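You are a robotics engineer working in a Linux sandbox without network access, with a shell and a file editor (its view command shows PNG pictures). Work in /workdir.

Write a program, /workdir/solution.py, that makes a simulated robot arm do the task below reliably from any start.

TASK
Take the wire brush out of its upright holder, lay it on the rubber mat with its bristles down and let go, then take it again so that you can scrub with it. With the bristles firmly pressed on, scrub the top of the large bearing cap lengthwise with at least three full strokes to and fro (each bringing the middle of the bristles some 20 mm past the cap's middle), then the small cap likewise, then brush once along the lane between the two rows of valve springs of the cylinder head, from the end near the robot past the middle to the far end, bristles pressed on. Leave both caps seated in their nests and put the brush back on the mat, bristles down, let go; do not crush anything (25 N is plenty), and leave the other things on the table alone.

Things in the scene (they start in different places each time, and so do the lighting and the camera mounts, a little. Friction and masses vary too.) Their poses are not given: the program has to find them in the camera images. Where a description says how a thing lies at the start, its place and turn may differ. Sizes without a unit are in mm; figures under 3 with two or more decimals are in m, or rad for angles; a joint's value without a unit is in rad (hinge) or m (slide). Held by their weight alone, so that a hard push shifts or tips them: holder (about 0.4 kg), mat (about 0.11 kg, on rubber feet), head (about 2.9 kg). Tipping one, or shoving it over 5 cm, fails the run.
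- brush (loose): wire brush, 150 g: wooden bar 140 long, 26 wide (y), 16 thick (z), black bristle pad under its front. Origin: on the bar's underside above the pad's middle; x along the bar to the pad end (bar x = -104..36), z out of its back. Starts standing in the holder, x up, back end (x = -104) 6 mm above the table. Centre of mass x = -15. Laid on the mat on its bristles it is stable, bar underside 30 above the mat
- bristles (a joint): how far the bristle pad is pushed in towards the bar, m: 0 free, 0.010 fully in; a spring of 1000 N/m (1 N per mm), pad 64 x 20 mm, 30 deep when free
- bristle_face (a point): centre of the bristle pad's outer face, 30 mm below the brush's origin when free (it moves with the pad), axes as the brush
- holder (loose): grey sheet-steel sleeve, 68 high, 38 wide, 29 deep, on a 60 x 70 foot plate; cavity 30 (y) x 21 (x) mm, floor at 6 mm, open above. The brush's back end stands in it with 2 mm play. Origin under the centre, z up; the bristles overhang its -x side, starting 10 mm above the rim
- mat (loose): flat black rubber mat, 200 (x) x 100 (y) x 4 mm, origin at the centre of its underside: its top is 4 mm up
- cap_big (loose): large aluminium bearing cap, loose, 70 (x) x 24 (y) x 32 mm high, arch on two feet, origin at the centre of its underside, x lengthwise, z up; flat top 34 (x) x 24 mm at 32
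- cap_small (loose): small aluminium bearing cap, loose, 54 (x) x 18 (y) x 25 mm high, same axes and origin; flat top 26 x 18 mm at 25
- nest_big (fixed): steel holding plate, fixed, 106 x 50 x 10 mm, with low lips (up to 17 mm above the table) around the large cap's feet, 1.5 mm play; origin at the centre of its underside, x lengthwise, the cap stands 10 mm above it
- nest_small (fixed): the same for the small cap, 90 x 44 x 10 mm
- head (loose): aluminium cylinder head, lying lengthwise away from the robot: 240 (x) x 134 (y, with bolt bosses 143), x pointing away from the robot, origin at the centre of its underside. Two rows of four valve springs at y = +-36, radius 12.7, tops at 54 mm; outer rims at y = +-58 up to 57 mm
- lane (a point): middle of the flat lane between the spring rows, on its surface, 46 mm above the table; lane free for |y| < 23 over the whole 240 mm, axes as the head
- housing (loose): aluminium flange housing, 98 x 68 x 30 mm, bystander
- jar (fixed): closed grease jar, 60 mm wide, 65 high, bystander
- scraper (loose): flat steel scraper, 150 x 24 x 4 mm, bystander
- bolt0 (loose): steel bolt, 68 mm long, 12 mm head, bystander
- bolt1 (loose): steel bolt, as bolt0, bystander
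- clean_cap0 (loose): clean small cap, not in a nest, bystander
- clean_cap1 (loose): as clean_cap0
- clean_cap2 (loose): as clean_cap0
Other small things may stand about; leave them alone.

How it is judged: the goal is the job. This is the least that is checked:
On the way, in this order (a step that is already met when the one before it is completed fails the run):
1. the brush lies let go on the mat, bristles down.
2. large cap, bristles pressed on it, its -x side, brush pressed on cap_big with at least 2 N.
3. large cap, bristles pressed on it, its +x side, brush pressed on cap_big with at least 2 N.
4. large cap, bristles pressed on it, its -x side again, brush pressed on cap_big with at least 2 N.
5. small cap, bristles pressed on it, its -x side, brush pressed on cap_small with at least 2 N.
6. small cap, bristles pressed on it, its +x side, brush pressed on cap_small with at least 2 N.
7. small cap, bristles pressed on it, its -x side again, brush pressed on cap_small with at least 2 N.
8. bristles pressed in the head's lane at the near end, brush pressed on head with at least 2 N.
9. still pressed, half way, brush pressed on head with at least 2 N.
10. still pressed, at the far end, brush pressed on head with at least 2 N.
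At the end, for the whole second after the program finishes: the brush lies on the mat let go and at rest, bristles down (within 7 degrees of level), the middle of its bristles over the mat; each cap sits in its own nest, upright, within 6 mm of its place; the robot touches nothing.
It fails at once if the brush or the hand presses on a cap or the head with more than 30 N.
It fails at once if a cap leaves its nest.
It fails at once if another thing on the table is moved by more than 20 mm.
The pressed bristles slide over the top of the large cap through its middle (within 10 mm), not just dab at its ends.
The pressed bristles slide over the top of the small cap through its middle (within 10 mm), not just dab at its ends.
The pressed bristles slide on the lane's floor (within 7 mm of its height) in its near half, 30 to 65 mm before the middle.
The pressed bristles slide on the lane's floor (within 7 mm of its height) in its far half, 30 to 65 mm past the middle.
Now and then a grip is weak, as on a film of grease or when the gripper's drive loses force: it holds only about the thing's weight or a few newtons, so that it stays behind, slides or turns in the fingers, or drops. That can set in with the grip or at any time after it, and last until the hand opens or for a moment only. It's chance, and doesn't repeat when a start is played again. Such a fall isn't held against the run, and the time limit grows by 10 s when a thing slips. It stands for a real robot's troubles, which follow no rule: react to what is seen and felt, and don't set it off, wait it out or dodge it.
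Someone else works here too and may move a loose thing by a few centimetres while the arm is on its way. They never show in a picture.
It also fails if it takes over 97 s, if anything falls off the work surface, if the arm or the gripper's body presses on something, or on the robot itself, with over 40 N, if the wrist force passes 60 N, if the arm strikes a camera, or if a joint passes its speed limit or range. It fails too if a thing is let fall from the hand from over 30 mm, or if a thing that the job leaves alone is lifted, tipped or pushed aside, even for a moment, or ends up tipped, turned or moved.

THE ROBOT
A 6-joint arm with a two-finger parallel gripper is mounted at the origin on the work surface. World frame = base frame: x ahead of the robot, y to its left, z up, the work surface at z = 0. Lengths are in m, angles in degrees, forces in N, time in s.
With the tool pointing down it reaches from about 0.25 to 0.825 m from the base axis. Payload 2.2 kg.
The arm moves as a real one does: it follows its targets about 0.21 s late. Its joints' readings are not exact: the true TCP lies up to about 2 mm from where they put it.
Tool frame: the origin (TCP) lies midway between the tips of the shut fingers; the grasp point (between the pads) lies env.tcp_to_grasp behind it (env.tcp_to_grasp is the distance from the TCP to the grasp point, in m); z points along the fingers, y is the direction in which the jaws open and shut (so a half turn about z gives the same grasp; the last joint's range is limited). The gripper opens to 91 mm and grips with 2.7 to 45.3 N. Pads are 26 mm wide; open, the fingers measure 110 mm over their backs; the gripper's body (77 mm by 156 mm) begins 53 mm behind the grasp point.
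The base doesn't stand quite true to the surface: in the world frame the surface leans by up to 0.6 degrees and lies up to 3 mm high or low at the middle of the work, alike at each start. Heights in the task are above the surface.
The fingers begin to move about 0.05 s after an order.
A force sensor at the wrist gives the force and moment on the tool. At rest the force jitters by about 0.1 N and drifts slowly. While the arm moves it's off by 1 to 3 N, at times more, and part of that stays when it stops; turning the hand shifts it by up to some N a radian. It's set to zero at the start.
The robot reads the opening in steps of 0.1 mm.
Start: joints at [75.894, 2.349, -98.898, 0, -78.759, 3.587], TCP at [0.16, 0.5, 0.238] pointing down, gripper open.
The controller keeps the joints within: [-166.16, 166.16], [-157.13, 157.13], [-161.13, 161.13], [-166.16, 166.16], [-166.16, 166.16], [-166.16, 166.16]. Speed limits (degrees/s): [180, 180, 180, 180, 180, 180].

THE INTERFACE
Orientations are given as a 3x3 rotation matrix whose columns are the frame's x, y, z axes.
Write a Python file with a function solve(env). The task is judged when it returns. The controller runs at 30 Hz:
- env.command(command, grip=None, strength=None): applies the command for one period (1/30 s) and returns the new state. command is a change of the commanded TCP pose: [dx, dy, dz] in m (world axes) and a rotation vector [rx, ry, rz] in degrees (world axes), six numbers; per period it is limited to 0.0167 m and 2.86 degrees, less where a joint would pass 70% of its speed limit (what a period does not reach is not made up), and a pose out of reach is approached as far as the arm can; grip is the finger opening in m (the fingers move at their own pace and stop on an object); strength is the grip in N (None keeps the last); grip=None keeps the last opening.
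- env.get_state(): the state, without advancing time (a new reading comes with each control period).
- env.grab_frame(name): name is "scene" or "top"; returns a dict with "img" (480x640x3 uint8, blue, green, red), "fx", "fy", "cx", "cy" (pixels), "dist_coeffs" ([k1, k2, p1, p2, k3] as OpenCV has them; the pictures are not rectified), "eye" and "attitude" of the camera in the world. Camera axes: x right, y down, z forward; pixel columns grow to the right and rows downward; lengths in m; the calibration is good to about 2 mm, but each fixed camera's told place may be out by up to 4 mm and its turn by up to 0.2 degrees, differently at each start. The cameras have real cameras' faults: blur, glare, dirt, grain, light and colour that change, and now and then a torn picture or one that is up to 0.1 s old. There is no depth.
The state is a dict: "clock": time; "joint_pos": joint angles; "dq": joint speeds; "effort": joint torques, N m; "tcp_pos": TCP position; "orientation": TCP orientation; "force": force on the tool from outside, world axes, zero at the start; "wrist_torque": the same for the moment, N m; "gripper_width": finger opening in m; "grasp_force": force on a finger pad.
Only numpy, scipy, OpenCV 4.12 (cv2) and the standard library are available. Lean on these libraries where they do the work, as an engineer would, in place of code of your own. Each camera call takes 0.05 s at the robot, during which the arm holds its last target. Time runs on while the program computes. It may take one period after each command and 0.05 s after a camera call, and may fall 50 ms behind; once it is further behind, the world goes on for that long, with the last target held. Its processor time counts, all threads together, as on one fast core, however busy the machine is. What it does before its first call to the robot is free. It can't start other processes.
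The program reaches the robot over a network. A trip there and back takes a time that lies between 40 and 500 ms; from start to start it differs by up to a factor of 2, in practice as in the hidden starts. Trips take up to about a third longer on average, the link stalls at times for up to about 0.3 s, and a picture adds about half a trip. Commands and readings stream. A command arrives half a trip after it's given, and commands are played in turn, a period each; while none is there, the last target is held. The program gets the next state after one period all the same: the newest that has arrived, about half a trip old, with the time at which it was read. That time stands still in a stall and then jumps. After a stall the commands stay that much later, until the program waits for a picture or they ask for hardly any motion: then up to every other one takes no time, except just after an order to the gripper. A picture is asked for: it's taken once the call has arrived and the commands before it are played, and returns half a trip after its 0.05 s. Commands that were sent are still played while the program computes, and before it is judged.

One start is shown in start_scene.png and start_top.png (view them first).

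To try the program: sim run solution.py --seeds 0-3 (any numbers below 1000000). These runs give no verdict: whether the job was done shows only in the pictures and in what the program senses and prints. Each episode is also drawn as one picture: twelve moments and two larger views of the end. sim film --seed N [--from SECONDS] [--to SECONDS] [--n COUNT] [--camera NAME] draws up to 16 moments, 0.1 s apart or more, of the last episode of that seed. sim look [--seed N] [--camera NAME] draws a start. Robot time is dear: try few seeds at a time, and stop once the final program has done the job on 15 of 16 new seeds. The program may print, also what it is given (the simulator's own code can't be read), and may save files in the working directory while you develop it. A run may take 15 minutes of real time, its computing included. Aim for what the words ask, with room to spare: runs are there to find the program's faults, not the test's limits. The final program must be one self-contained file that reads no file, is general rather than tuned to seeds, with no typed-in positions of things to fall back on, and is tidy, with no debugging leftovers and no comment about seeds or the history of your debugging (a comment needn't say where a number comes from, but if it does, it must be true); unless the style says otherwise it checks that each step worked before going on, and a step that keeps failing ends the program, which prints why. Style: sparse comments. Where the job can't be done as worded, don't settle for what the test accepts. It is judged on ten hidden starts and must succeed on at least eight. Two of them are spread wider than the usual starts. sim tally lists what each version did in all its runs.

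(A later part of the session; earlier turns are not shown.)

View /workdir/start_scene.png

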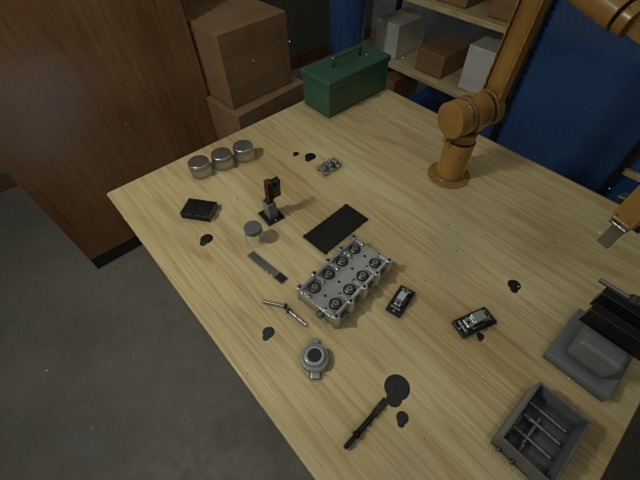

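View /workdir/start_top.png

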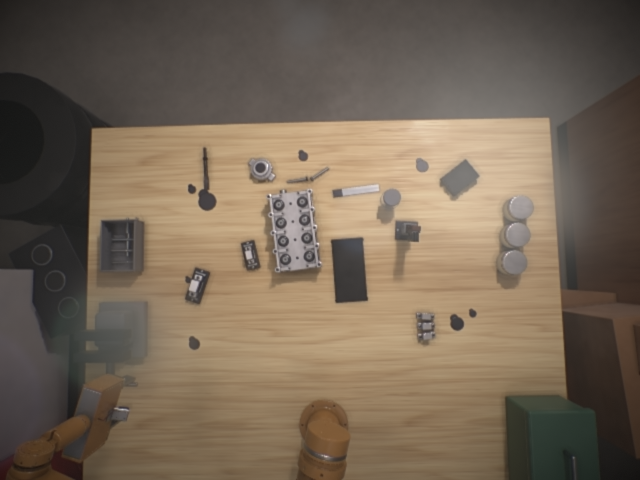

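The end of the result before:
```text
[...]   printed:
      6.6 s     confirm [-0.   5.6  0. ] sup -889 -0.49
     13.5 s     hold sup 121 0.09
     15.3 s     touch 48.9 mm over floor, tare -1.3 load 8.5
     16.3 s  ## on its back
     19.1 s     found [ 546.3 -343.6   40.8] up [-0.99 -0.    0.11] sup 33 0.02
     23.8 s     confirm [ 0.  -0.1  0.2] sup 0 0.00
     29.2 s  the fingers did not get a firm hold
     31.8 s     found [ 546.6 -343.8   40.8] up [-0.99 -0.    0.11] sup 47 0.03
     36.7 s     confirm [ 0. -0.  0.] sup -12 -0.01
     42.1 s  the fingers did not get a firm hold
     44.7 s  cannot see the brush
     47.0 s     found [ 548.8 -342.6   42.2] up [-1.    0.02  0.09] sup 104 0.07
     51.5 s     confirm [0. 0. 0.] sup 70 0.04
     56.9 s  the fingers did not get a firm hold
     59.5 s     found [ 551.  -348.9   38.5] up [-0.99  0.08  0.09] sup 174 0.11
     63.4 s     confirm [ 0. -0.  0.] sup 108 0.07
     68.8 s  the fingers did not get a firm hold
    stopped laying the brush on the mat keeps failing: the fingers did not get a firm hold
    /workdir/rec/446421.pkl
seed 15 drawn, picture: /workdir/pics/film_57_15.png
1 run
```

```bash
cd /workdir && ls && wc -l solution.py && sed -n 1,620p solution.py
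```

```bash
cd /workdir && sed -n 620,1250p solution.py
```

```bash
cd /workdir && cat an.py dev.py inj2.py rv.py; ls keep rec; sim tally | tail -30
```

```text
an.py
an2.py
arm.py
data
dev.py
first.py
first_441116.pkl
first_456018.pkl
grab.py
head.py
inj.py
inj2.py
inj3.py
keep
kin.py
off.py
pics
rec
res.pkl
rv.py
s.png
show.py
solution.py
start_scene.png
start_top.png
t.png
t1.py
t2.py
tv.py
v.py
vis.py
wig.pkl
wig.py
1218 solution.py
"""Take a wire brush from its holder, regrasp it on the mat, and scrub two bearing caps and a cylinder head."""
from collections import deque
from contextlib import contextmanager
from itertools import accumulate, product

import cv2
import numpy as np
from numpy.lib.stride_tricks import sliding_window_view
from scipy.interpolate import interp1d
from scipy.spatial.transform import Rotation, Slerp

cv2.setNumThreads(1)
MM = 1e-3
X, Y, Z = np.eye(3)
inv, norm = np.linalg.inv, np.linalg.norm


class Setback(Exception):
    """A step did not work and may be tried again."""


class GiveUp(Exception):
    """The job cannot go on."""


def pose(pos=(0, 0, 0), rot=None):
    T = np.eye(4)
    T[:3, 3] = pos
    if rot is not None:
        T[:3, :3] = rot
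    return T


def turn(axis, degrees):
    return Rotation.from_rotvec(np.radians(degrees) * axis).as_matrix()


def shifted(T, offset):
    return pose(T[:3, 3] + offset, T[:3, :3])


def raised(T, height):
    return shifted(T, Z * max(height - T[2, 3], 0))


def nudged(T, twist):
    return T @ pose(twist[:3], Rotation.from_rotvec(twist[3:]).as_matrix())


def apply(T, points):
    return points @ T[:3, :3].T + T[:3, 3]


def heading(T):
    return np.degrees(np.arctan2(T[1, 0], T[0, 0]))


def gap(a, b):
    """Distance and angle between two poses."""
    return norm(a[:3, 3] - b[:3, 3]), np.degrees(Rotation.from_matrix(a[:3, :3].T @ b[:3, :3]).magnitude())


# ---------------------------------------------------------------- shapes (sizes in mm)

# Colours are (brightness, blueness) relative to the table's.
TABLE, METAL, DULL, GREY = (1, 0), (1.13, 0.55), (0.9, 0.45), (0.68, 0.35)
DARK, BLACK, BRISTLE, BROWN = (0.42, 0.2), (0.32, 0.15), (0.4, 0.1), (0.47, -0.1)
BOX_FACES = [(0, 1, 3, 2), (4, 6, 7, 5), (0, 4, 5, 1), (2, 3, 7, 6), (0, 2, 6, 4), (1, 5, 7, 3)]


def lattice(bounds, spacing=1000):
    axes = [np.linspace(a, b, 2 + int(abs(b - a) / spacing)) for a, b in bounds]
    return np.array(list(product(*axes))) * MM


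def box(bounds, colour):
    corners = lattice(bounds)
    return [(corners[list(face)], normal, colour) for face, normal in zip(BOX_FACES, (-X, X, -Y, Y, -Z, Z))]


def disc(x, y, z, radius, colour):
    a = np.linspace(0, 2 * np.pi, 12, endpoint=False)
    return [(np.c_[x + radius * np.cos(a), y + radius * np.sin(a), np.full(12, z)] * MM, Z, colour)]


class Shape:
    """Faces in painting order, and solid boxes to keep clear of.

    Faces of one colour and normal share a label; label 0 is the background."""

    def __init__(self, faces, solids=()):
        keys = [(colour, tuple(np.round(normal, 2))) for _, normal, colour in faces]
        kinds = list(dict.fromkeys(keys))
        self.labels = [kinds.index(key) + 1 for key in keys]
        self.colours = np.array([TABLE] + [colour for colour, _ in kinds], np.float32)
        self.label_normals = np.array([Z] + [normal for _, normal in kinds])
        self.points = np.vstack([face[0] for face in faces])
        self.ends = np.cumsum([0] + [len(face[0]) for face in faces])
        self.normals = np.array([face[1] for face in faces])
        self.solids = np.array(solids) * MM

    def palette(self, T):
        light = 0.7 + 0.3 * np.clip(self.label_normals @ T[2, :3], 0, 1)
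        light[0] = 1
        return self.colours * light[:, None].astype(np.float32)

    def clearance(self, T, points):
        local = apply(inv(T), points)[:, None]
        outside = np.maximum(self.solids[..., 0] - local, local - self.solids[..., 1])
        return norm(np.maximum(outside, 0), axis=2).min()


def cap_shape(plate_length, plate_width, length, width, height, top):
    plate = ((-plate_length / 2, plate_length / 2), (-plate_width / 2, plate_width / 2), (0, 10))
    along, across, foot = (-length / 2, length / 2), (-width / 2, width / 2), 10 + 0.4 * height
    faces = box(plate, DARK)
    for x in (along[0] - 4, along[1] + 4):
        faces += box(((x - 2, x + 2), (across[0] - 5, across[1] + 5), (10, 17)), DULL)
    faces += box((along, across, (10, foot)), DULL)
    for side in (-1, 1):
        faces += disc(side * (length + top) / 4, 0, foot, width / 5, GREY)
    faces += box(((-top / 2, top / 2), across, (foot, 10 + height)), METAL)
    return Shape(faces, [plate, (along, across, (10, 10 + height))])


def head_shape():
    faces = box(((-120, 120), (-62, 62), (0, 46)), METAL)
    for x in (-84, -28, 28, 84):
        faces += disc(x, 0, 46, 4, DARK)
        for y in (-36, 36):
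            faces += disc(x, y, 46, 19, GREY) + disc(x, y, 50, 16, DARK) + disc(x, y, 54, 8, DULL)
    for x, y in product((-113, -56.5, 0, 56.5, 113), (-63.5, 63.5)):
        faces += disc(x, y, 57, 8, METAL) + disc(x, y, 57, 4, DARK)
    return Shape(faces, [((-121, 121), y, (0, z)) for y, z in (((-72, -23), 57), ((-23, 23), 46), ((23, 72), 57))])


def brush_faces(bar, T):
    faces = box(bar, BROWN)
    faces = [faces.pop(4)] + box(PAD, BRISTLE) + faces
    return [(apply(T, points), T[:3, :3] @ normal, colour) for points, normal, colour in faces]


BAR, PAD = ((-104, 36), (-13, 13), (0, 16)), ((-32, 32), (-10, 10), (-30, 0))
FOOT, SLEEVE = ((-30, 30), (-35, 35), (0, 5)), ((-14.5, 14.5), (-19, 19), (5, 68))
# The brush leans towards its bristles, as far as the play in the sleeve lets it.
IN_HOLDER = pose((0, 0, 0.006), turn(Y, -3)) @ pose((-0.008, 0, 0.104), turn(Y, -90) @ turn(X, 180))
ON_NOSE = pose((0, 0, 0.040), turn(Y, 84))
BRUSH = Shape(brush_faces(BAR, pose()), [BAR, PAD])
BRUSH_POINTS = np.vstack([lattice(BAR, 12), lattice(PAD, 12)])
BRISTLE_FACE, BAR_MIDDLE = np.array([0, 0, -0.030]), np.array([-0.034, 0, 0.008])
HOLDER_FACES = box(FOOT, DARK) + box(SLEEVE, GREY)
EMPTY_HOLDER = Shape(HOLDER_FACES)
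SHAPES = {
    "mat": Shape(box(((-100, 100), (-50, 50), (0, 4)), BLACK)),
    "head": head_shape(),
    "large cap": cap_shape(106, 50, 70, 24, 32, 34),
    "small cap": cap_shape(90, 44, 54, 18, 25, 26),
    "holder": Shape(HOLDER_FACES + brush_faces(((-42, 36),) + BAR[1:], IN_HOLDER), [FOOT, SLEEVE]),
}
SURFACES = {"large cap": 0.042, "small cap": 0.035, "head": 0.046}  # heights in m, in working order

HAND_BODY, HAND_CAMERA = ((-25, 25), (-80, 80), (-162, -65)), ((-57, -25), (-16, 16), (-103, -73))
HAND_POINTS = np.vstack([lattice(HAND_BODY, 18), lattice(HAND_CAMERA, 13)])


def finger_boxes(opening, width=26, thickness=10):
    half = opening / 2 / MM
    return [((-width / 2, width / 2), y, (-64, 0)) for y in ((-half - thickness, -half), (half, half + thickness))]


OPENING, NARROW_OPENING = 0.056, 0.040
FINGER_POINTS = {opening: np.vstack([lattice(part, 11) for part in finger_boxes(opening)])
                 for opening in (OPENING, NARROW_OPENING)}
OPEN_FINGERS = Shape([face for part in finger_boxes(OPENING, 24, 6) for face in box(part, DARK)])


# ---------------------------------------------------------------- arm

RATE = 30
SHOULDER_HEIGHT, SHOULDER_OFFSET, UPPER_ARM, FOREARM = 0.2488, 0.0109, 0.3915, 0.5179
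WRIST_OFFSET, TOOL_LENGTH = -0.0437, 0.3006
JOINT_AXES = np.array([Z, Y, -Y, Z, -Y, Z])
JOINT_RANGE = np.array([160, 150, 154, 150, 142, 163])
GRIP_FORCE = 24
PAD_STIFFNESS = 1000


def forward(q):
    """Shoulder, elbow, forearm end and wrist centre, and the tool's pose."""
    R = list(accumulate(Rotation.from_rotvec(JOINT_AXES * q[:, None], degrees=True).as_matrix(), np.matmul))
    links = [R[0] @ (0, SHOULDER_OFFSET, SHOULDER_HEIGHT), R[1] @ Z * UPPER_ARM, R[2] @ Z * FOREARM,
             R[3] @ Y * WRIST_OFFSET]
    joints = np.cumsum(links, axis=0)
    return joints, pose(joints[-1] + R[5] @ Z * TOOL_LENGTH, R[5] * (-1, -1, 1))


def inverse(tools):
    """Elbow-up joint angles for a stack of tool poses, and which are clear of limits and singularities."""
    tools = np.reshape(tools, (-1, 4, 4))
    wrist = tools[:, :3, 3] - TOOL_LENGTH * tools[:, :3, 2]
    offset = WRIST_OFFSET * np.cross(Z, wrist) / norm(wrist[:, :2], axis=1, keepdims=True)
    for _ in range(5):
        x, y, z = (wrist - offset - SHOULDER_HEIGHT * Z).T
        r = np.sqrt(np.maximum(x * x + y * y - SHOULDER_OFFSET ** 2, 1e-6))
        q1 = np.arctan2(y, x) - np.arctan2(SHOULDER_OFFSET, r)
        cosine = (r * r + z * z - UPPER_ARM ** 2 - FOREARM ** 2) / (2 * UPPER_ARM * FOREARM)
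        bend = np.arccos(np.clip(cosine, -1, 1))
        q2 = np.arctan2(r, z) - np.arctan2(FOREARM * np.sin(bend), UPPER_ARM + FOREARM * np.cos(bend))
        forearm = Rotation.from_euler("ZY", np.c_[q1, q2 + bend]).as_matrix()
        M = forearm.transpose(0, 2, 1) @ (tools[:, :3, :3] * (-1, -1, 1))
        q4 = np.arctan2(M[:, 1, 2], M[:, 0, 2])
        offset = WRIST_OFFSET * (forearm[:, :, 1] * np.cos(q4)[:, None] - forearm[:, :, 0] * np.sin(q4)[:, None])
    q5, q6 = -np.arccos(np.clip(M[:, 2, 2], -1, 1)), np.arctan2(M[:, 2, 1], -M[:, 2, 0])
    q = np.degrees(np.c_[q1, q2, -bend, q4, q5, q6])
    return q, np.all(np.abs(q) < JOINT_RANGE, axis=1) & (q[:, 2] < -20) & (q[:, 4] < -22)


def arm_hulls(q, opening):
    """Convex clouds of points that together enclose the arm, the two fingers first."""
    (shoulder, elbow, end, wrist), tool = forward(q)
    ball = np.array([p / norm(p) for p in np.array(list(product((-1, 0, 1), repeat=3))) if p.any()])
    side = np.cross(Z, shoulder - Z * SHOULDER_HEIGHT)
    side = -np.cross(Z, side) / norm(side) * 0.08
    rods = [(wrist, tool[:3, 3] - 0.14 * tool[:3, 2], 0.026), (wrist, 2 * end - wrist, 0.042), (elbow, end, 0.027),
            (elbow, elbow + 0.45 * (end - elbow), 0.042), (elbow, elbow + side, 0.07),
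            (shoulder + side, elbow + side, 0.05)]
    return ([apply(tool, lattice(part)) for part in finger_boxes(opening) + [HAND_BODY, HAND_CAMERA]]
            + [np.vstack([a + radius * ball, b + radius * ball]) for a, b, radius in rods])


class Arm:
    def __init__(self, env):
        self.env = env
        self.state = env.get_state()
        self.target = self.tool()
        self.recent = deque([self.state] * 6, maxlen=6)

    def tool(self):
        return pose(self.state["tcp_pos"], self.state["orientation"])

    def mean(self, key, count=6):
        return np.mean([state[key] for state in list(self.recent)[-count:]], axis=0)

    def step(self, target=None, **grip):
        target = self.target if target is None else target
        spin = Rotation.from_matrix(target[:3, :3] @ self.target[:3, :3].T).as_rotvec(degrees=True)
        self.state = self.env.command(np.r_[target[:3, 3] - self.target[:3, 3], spin], **grip)
        self.target = target
        self.recent.append(self.state)

    def settle(self, free=True, joint_speed=1.5):
        """Wait for the arm to stop. In free air, any gap left to the target is motion the controller dropped."""
        for tick in range(2 * RATE):
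            self.step()
            distance, angle = gap(self.tool(), self.target)
            arrived = distance < 0.002 + 0.001 * joint_speed and angle < 1
            if np.abs(self.mean("dq", 3)).max() < joint_speed and (arrived or tick > RATE):
                break
        if free and not arrived:
            self.target = self.tool()

    def route(self, waypoints):
        """Straight lines through the waypoints, with the hand turning as the joints would."""
        stops = [self.target, *waypoints]
        q = inverse(stops)[0]
        path = stops[:1]
        for a, b, qa, qb in zip(stops, stops[1:], q, q[1:]):
            direct = Slerp([0, 1], Rotation.from_matrix([a[:3, :3], b[:3, :3]]))
            turning = gap(a, b)[1] > 10
            for u in np.linspace(0, 1, 13)[1:]:
                R = forward(qa + u * (qb - qa))[1][:3, :3] if turning and u < 1 else direct(u).as_matrix()
                path.append(pose(a[:3, 3] + u * (b[:3, 3] - a[:3, 3]), R))
        return np.array(path)

    def move(self, *waypoints, speed=0.4, ramp=10, watch=None):
        path = self.route(waypoints)
        speeds = np.repeat(speed, (len(path) - 1) // np.size(speed))
        turns = Rotation.from_matrix(path[:, :3, :3])
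        durations = np.max([norm(np.diff(path[:, :3, 3], axis=0), axis=1) / speeds,
                            np.degrees((turns[1:] * turns[:-1].inv()).magnitude()) / 83,
                            np.abs(np.diff(inverse(path)[0], axis=0)).max(1) / 100], axis=0)
        times = np.r_[0, np.cumsum(durations + 1e-6)]
        ticks = np.clip(np.arange(2 - ramp, times[-1] * RATE + ramp) / RATE, 0, times[-1])
        track = np.c_[ticks, interp1d(times, path[:, :3, 3], axis=0)(ticks)]
        track = sliding_window_view(track, ramp, axis=0).mean(-1)
        turns = Slerp(times, turns)(np.clip(track[:, 0], 0, times[-1])).as_matrix()
        for position, R in zip(track[:, 1:], turns):
            self.step(pose(position, R))
            if watch:
                watch()

    def travel(self, goal, height, **options):
        """Rise to `height`, cross, and come down to the goal."""
        self.move(raised(self.target, height), raised(goal, height), goal, **options)

    def grip(self, opening):
        """Order the fingers and wait until they have stopped."""
        start = self.state["gripper_width"]
        self.step(grip=opening, strength=GRIP_FORCE)
        for _ in range(2 * RATE):
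            self.step()
            widths = [state["gripper_width"] for state in self.recent][-4:]
            fresh = self.recent[-1]["clock"] - self.recent[-4]["clock"] > 0.06
            begun = abs(widths[-1] - start) > 0.002 or abs(widths[-1] - opening) < 0.002
            if begun and fresh and np.ptp(widths) < 0.0003:
                break

    def creep(self, goal, lead=0.0045):
        """Close in on the goal along the fingers, stopping at a touch; return the distance left."""
        axis, tare = goal[:3, 2], self.mean("force")
        for _ in range(3 * RATE):
            left = (goal[:3, 3] - self.state["tcp_pos"]) @ axis
            if norm(self.mean("force", 3) - tare) > 4:
                self.step(shifted(goal, -axis * (left + 0.001)))
                break
            if left < 0.002:
                break
            ahead = (goal[:3, 3] - self.target[:3, 3]) @ axis
            self.step(shifted(self.target, axis * np.clip(ahead - max(left - lead, 0), 0, 0.001)))
        return left

    def touch(self, floor, tare, watch, lead=0.0075):
        """Lower the hand until it meets something; return the TCP's height at first contact.

        The target stays within `lead` of the last reading, whatever the link's delay."""
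        for _ in range(10 * RATE):
            height, load = self.mean("tcp_pos", 3)[2], self.mean("force", 3)[2] - tare
            if load > 1.8:
                self.step(shifted(self.target, Z * np.clip(height - 0.35 * lead - self.target[2, 3], 0, 0.015)))
                for _ in range(8):
                    self.step()
                height, load = self.mean("tcp_pos", 4)[2], self.mean("force", 4)[2] - tare
                if load > 1.2:
                    return height + load / PAD_STIFFNESS
            if height < floor:
                break
            self.step(shifted(self.target, Z * np.clip(height - lead - self.target[2, 3], -0.0008, 0)))
            watch()
        raise Setback("met nothing on the way down")


# ---------------------------------------------------------------- vision

PIXEL = 0.0025
MAP_ORIGIN, MAP_SIZE = np.array([-0.1, -0.9]), (440, 640)
WORK_AREA = np.s_[120:600, 100:380]
TO_COLOUR = np.array([[1 / 3, 1 / 3, 1 / 3], [1.7, 0, -1.7]], np.float32)
TWISTS = np.diag([MM, MM, MM, 0.03, 0.02, 0.02])


def crop(image, low, high):
    return image[low[1]:high[1], low[0]:high[0]]


def shrink(image, factor):
    return cv2.resize(image, None, fx=1 / factor, fy=1 / factor, interpolation=cv2.INTER_AREA)


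def dilate(mask, size):
    return cv2.dilate(mask.astype(np.uint8), np.ones((size, size), np.uint8)) > 0


def soften(labels, palette, zoom):
    image = shrink(palette.astype(np.float32).take(labels, axis=0), zoom)
    return cv2.GaussianBlur(image, (5, 5), 0.9, borderType=cv2.BORDER_REPLICATE)


class Camera:
    """Redraws its pictures on the table plane: columns run along world x, rows along world y."""

    def __init__(self, env, name):
        self.env, self.name = env, name
        frame = env.grab_frame(name)
        self.eye = frame["eye"]
        K = np.array([[frame["fx"], 0, frame["cx"]], [0, frame["fy"], frame["cy"]], [0, 0, 1]])
        to_ray = frame["attitude"].T @ np.c_[PIXEL * X, PIXEL * Y, np.r_[MAP_ORIGIN, 0] - self.eye]
        self.maps = cv2.initUndistortRectifyMap(K, frame["dist_coeffs"], inv(to_ray), np.eye(3), MAP_SIZE,
                                                cv2.CV_16SC2)
        self.landmarks, self.errors = np.zeros((1, 2)), np.zeros((1, 2))
        self.clear = np.ones(MAP_SIZE[::-1], bool)
        self.image = self.background = (self.flatten(frame) + self.flatten(env.grab_frame(name))) / 2
        self.backdrop = self.evidence = None
        blueness, brightness = cv2.blur(self.image[..., 1], (3, 3)), self.image[..., 0]
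        self.cluttered = dilate((blueness > 0.15) | (brightness < 0.5), 9)

    def flatten(self, frame):
        flat = cv2.remap(frame["img"], *self.maps, cv2.INTER_LINEAR, borderMode=cv2.BORDER_REPLICATE)
        table = np.median(flat[WORK_AREA][::6, ::6][self.clear[WORK_AREA][::6, ::6]], axis=0)
        return cv2.transform(flat.astype(np.float32), TO_COLOUR / table.astype(np.float32))

    def project(self, points):
        weights = 1 / (np.sum((self.landmarks - points[0, :2]) ** 2, axis=1) + 0.01)
        scale = self.eye[2] / np.maximum(self.eye[2] - points[:, 2:], 0.05)
        on_table = self.eye[:2] + (points[:, :2] - self.eye[:2]) * scale + weights @ self.errors / weights.sum()
        return (on_table - MAP_ORIGIN) / PIXEL

    def sample(self, image, points):
        u, v = np.clip(self.project(points) + 0.5, 0, np.subtract(MAP_SIZE, 1)).astype(int).T
        return image[v, u]

    def cover(self, hulls):
        mask = np.zeros(MAP_SIZE[::-1], np.uint8)
        for points in hulls:
            cv2.fillConvexPoly(mask, cv2.convexHull(self.project(points).round().astype(np.int32)), 1)
        return dilate(mask, 3)

    def update(self, frame, hulls):
        """Take in a new picture, and rate each pixel from -1 (background) to 1 (bar, bristles)."""
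        self.clear = ~self.cover(hulls)
        self.image = self.flatten(frame)
        ratio = np.where(self.clear, self.image[..., 0] / np.maximum(self.background[..., 0], 0.1), 1)
        gain = cv2.resize(cv2.medianBlur(np.clip(ratio[5::10, 5::10], 0.7, 1.4), 5), MAP_SIZE)
        self.backdrop = self.background * gain[..., None]
        bright, blue = cv2.split(cv2.GaussianBlur(self.image, (3, 3), 0.7))
        was_bright, was_blue = cv2.split(cv2.GaussianBlur(self.backdrop, (3, 3), 0.7))
        shade = np.clip(bright / np.maximum(was_bright, 0.1), 0.7, 1.1)
        same = np.exp(-((bright - shade * was_bright) / 0.09) ** 2 - ((blue - shade * was_blue) / 0.12) ** 2)

        def resembles(colour, bright, blue):
            return np.exp(-((bright - colour[0] + 0.05) / 0.22) ** 2 - ((blue - colour[1]) / 0.16) ** 2)

        glare = 0.08 * (1 - resembles(TABLE, bright, blue))  # can give the brush any colour
        parts = [0.6 * resembles(colour, bright, blue) + glare for colour in (BROWN, BRISTLE)]
        bar, bristles = [(part - same) / (part + same + 0.08) for part in parts]
        # Against black, glare or not, the bristles show only as a slightly lighter patch.
        on_black = np.maximum(resembles(BRISTLE, was_bright, was_blue), (was_blue > 0.2) & (was_bright < 0.8))
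        bristles += on_black * (np.clip((bright - was_bright) / 0.06, -0.3, 0.5) * (bar < 0) - bristles)
        self.evidence = cv2.merge([bar * self.clear, bristles * self.clear])

    def shift_background(self, shape, old, new):
        """Carry a thing that has been moved to its new place in the remembered picture."""
        a, b = (self.project(apply(T, shape.points)).astype(np.float32) for T in (old, new))
        carried = cv2.warpAffine(self.background, cv2.estimateAffinePartial2D(a, b)[0], MAP_SIZE)
        was, now = (self.cover([apply(T, shape.points)])[..., None] for T in (old, new))
        self.background = np.where(now, carried, np.where(was, np.float32(TABLE), self.background))

    def window(self, shape, T, margin):
        uv = self.project(apply(T, shape.points))
        low = np.clip(uv.min(0) - margin, 0, np.subtract(MAP_SIZE, 8)).astype(int) // 2 * 2
        high = np.clip(uv.max(0) + margin + 2, low + 4, MAP_SIZE).astype(int) // 2 * 2
        return low, high

    def paint(self, shape, T, low, high, zoom):
        uv = (self.project(apply(T, shape.points)) - low + 0.5) * zoom - 0.5
        uv = np.round(uv * 16).astype(np.int32)
        eye = (self.eye - T[:3, 3]) @ T[:3, :3]
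        facing = np.sum((eye - shape.points[shape.ends[:-1]]) * shape.normals, axis=1) > 0
        labels = np.zeros((high - low)[::-1] * zoom, np.uint8)
        for i in np.flatnonzero(facing):
            cv2.fillConvexPoly(labels, uv[shape.ends[i]:shape.ends[i + 1]], shape.labels[i], cv2.LINE_4, 4)
        return labels


BRUSH_PARTS = np.array([np.isclose(BRUSH.colours, c).all(1) for c in (BROWN, BRISTLE)], np.float32).T


def search(cameras, shape, guesses, reach, peaks=1):
    """Slide each guess over the table by up to `reach`; return the matches, best first."""
    n = int(reach / (2 * PIXEL))
    if shape is BRUSH:
        method, images = cv2.TM_CCORR, [shrink(np.maximum(camera.evidence, -0.5), 2) for camera in cameras]
    else:
        method = cv2.TM_CCOEFF_NORMED
        images = [shrink(np.where(c.clear[..., None], c.image, np.float32(TABLE)), 2) for c in cameras]
    found = []
    for T in guesses:
        total = 0
        palette = BRUSH_PARTS if shape is BRUSH else shape.palette(T)
        for camera, image in zip(cameras, images):
            low, high = camera.window(shape, T, 4)
            template = shrink(palette.take(camera.paint(shape, T, low, high, 1), axis=0), 2)
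            low, high = low // 2 - n, high // 2 + n
            area = image.take(range(low[1], high[1]), 0, mode="clip").take(range(low[0], high[0]), 1, mode="clip")
            total = total + cv2.matchTemplate(area, template, method)
        for _ in range(peaks):
            _, score, _, peak = cv2.minMaxLoc(total)
            found.append((score, shifted(T, np.r_[np.subtract(peak, n) * 2 * PIXEL, 0])))
            cv2.circle(total, peak, 8, -1, -1)
    return [T for _, T in sorted(found, key=lambda item: -item[0])]


def level_twists(T):
    """The twists, in a thing's own frame, that slide and turn it on the table."""
    R = T[:3, :3]
    return np.array([np.r_[R[0] * MM, 0, 0, 0], np.r_[R[1] * MM, 0, 0, 0], np.r_[0, 0, 0, R[2] * 0.02]])


def refine(cameras, shape, T, twists=TWISTS[[0, 1, 5]], rounds=8):
    """Gauss-Newton on the drawn shape against the pictures, refitting each face's colour as it goes."""
    zoom, count = 3, len(shape.colours)
    for _ in range(rounds):
        H, g = 0.3 * np.eye(len(twists)), np.zeros(len(twists))
        for camera in cameras:
            low, high = camera.window(shape, T, 6)
            labels = camera.paint(shape, T, low, high, zoom)
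            used = dilate(labels[1::zoom, 1::zoom], 7) & crop(camera.clear, low, high)
            if used.sum() < 40:
                continue
            behind = 0 if shape in SHAPES.values() else crop(camera.backdrop, low, high)[used] - TABLE
            shown = np.flatnonzero(np.bincount(labels.ravel()))
            cover = np.zeros((used.sum(), count))
            cover[:, shown] = soften(labels, np.eye(count)[:, shown], zoom).reshape(*used.shape, -1)[used]
            seen = crop(camera.image, low, high)[used] - cover[:, :1] * behind
            palette = np.linalg.solve(cover.T @ cover + np.eye(count), cover.T @ seen + shape.palette(T))
            error = seen - cover @ palette
            size = np.sum(error ** 2, axis=1)
            weight = np.repeat(1 / (np.median(size) + 1e-3 + size / 6), 2)
            J = []
            for twist in twists:
                a, b = (soften(camera.paint(shape, nudged(T, t), low, high, zoom),
                               np.c_[palette, np.arange(count) == 0], zoom)[used] for t in (twist, -twist))
                J.append(((a - b)[:, :2] + (a - b)[:, 2:] * behind).ravel() / 2)
            H += (J * weight) @ np.transpose(J)
            g += (J * weight) @ error.ravel()
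        move = np.clip(1.4 * np.linalg.solve(H, g), -4, 4)
        T = nudged(T, move @ twists)
        if np.abs(move).max() < 0.2:
            break
    return T


def likeness(cameras, shape, T):
    """Correlation of the drawn shape with the pictures, each weighted by how much of it shows."""
    total = weights = 0
    for camera in cameras:
        low, high = camera.window(shape, T, 5)
        labels = camera.paint(shape, T, low, high, 2)
        near = dilate(labels[::2, ::2], 7)
        used = near & crop(camera.clear, low, high)
        if used.sum() < 40:
            continue
        a, b = soften(labels, shape.palette(T), 2)[used], crop(camera.image, low, high)[used]
        a, b = a - a.mean(0), b - b.mean(0)
        weight = (used.sum() / near.sum()) ** 2
        total += weight * np.sum(a * b) / (norm(a) * norm(b) + 1e-9)
        weights += weight
    return total / max(weights, 0.1)


def support(cameras, T, least=-1):
    """The evidence for the brush being at T: its sum, and its mean over the pixels that show."""
    total = shown = 0
    for camera in cameras:
        low, high = camera.window(BRUSH, T, 1)
        labels = camera.paint(BRUSH, T, low, high, 1)
        total += np.sum(BRUSH_PARTS.take(labels, axis=0) * np.maximum(crop(camera.evidence, low, high), least))
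        shown += np.count_nonzero(labels[crop(camera.clear, low, high)])
    return total, total / max(shown, 100)


def survey(cameras):
    """Find the things on the table, and how far each camera is off from what the two agree on."""
    def candidates(name, spin, tiles, reach, keep):
        guesses = [pose((x, y, 0), turn(Z, a)) for (x, y), a in product(tiles, spin)]
        distinct = []
        for T in search(cameras, SHAPES[name], guesses, reach, peaks=keep):
            if len(distinct) < keep and all(norm(T[:2, 3] - other[:2, 3]) > 0.04 for other in distinct):
                distinct.append(T)
        return distinct

    def fit(name, T):
        fits = [refine([camera], SHAPES[name], T) for camera in cameras]
        scores = [likeness([camera], SHAPES[name], each) for camera, each in zip(cameras, fits)]
        if gap(*fits)[0] > 0.02 or gap(*fits)[1] > 12:
            fits = [fits[np.argmax(scores)]] * 2
        return np.mean(scores), fits

    def agreed(name, score, fits):
        if score < 0.4:
            raise Setback(f"cannot find the {name}")
        top, scene = fits
        return pose(0.6 * top[:3, 3] + 0.4 * scene[:3, 3], top[:3, :3] @ turn(Z, heading(inv(top) @ scene) / 2))

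    halves = [(0.5, -0.25), (0.5, 0.25)]
    found = {name: fit(name, candidates(name, range(-90, 90, step), halves, 0.28, 1)[0])
             for name, step in (("mat", 15), ("head", 6))}
    nests = candidates("small cap", range(-90, 90, 15), halves, 0.28, 3)
    large, small = ([fit(name, T) for T in nests] for name in ("large cap", "small cap"))
    i, j = max(((i, j) for i, j in product(range(len(nests)), repeat=2) if i != j),
               key=lambda pair: large[pair[0]][0] + small[pair[1]][0])
    found.update({"large cap": large[i], "small cap": small[j]})
    things = {name: agreed(name, *result) for name, result in found.items()}
    for k, camera in enumerate(cameras):
        camera.landmarks = np.array([T[:2, 3] for T in things.values()])
        camera.errors = np.array([fits[k][:2, 3] for _, fits in found.values()]) - camera.landmarks
        camera.cluttered &= ~dilate(camera.cover([apply(things["mat"], SHAPES["mat"].points)]), 13)
    tiles = list(product((0.37, 0.63), (-0.39, -0.13, 0.13, 0.39)))
    spots = [T[:2, 3] for T in candidates("holder", range(0, 360, 30), tiles, 0.135, 2)]
    holders = [fit("holder", candidates("holder", range(0, 360, 10), [spot], 0.05, 1)[0]) for spot in spots]
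    things["holder"] = agreed("holder", *max(holders, key=lambda result: result[0]))
    return things


def first_look(env):
    for _ in range(3):
        cameras = [Camera(env, "top"), Camera(env, "scene")]
        try:
            return cameras, survey(cameras)
        except Setback as why:
            reason = why
    raise GiveUp(reason)


def find_loose_brush(cameras, before):
    """Look for the brush in any attitude it may come to rest in; near ties go to the attitude it had before."""
    def score(T):
        return support(cameras, T, least=-0.5)[0] * (1 + 0.08 * max(np.trace(T[:3, :3].T @ before[:3, :3]) - 1, 0))

    bar = sum(cv2.blur(np.maximum(camera.evidence[..., 0], 0), (31, 31)) for camera in cameras)
    _, _, _, peak = cv2.minMaxLoc(bar[WORK_AREA])
    centre = np.r_[MAP_ORIGIN + np.add(peak, (WORK_AREA[1].start, WORK_AREA[0].start)) * PIXEL, 0]
    props = ((0, 0), (20, -20), (20, 20), (48, 0))
    rests = [[(turn(Y, pitch) @ turn(X, roll), height + lift) for lift, pitch in props]
             for roll, height in ((0, 40), (90, 15), (-90, 15), (180, 10))] + [[(ON_NOSE[:3, :3], 72)]]
    fits = []
    for rest in rests:
        guesses = [pose(centre + Z * height * MM, turn(Z, a) @ R) @ pose(-BAR_MIDDLE)
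                   for (R, height), a in product(rest, range(0, 360, 15))]
        fits.append(refine(cameras, BRUSH, search(cameras, BRUSH, guesses, 0.09)[0], TWISTS, 4))
    best = max(fits, key=score)
```

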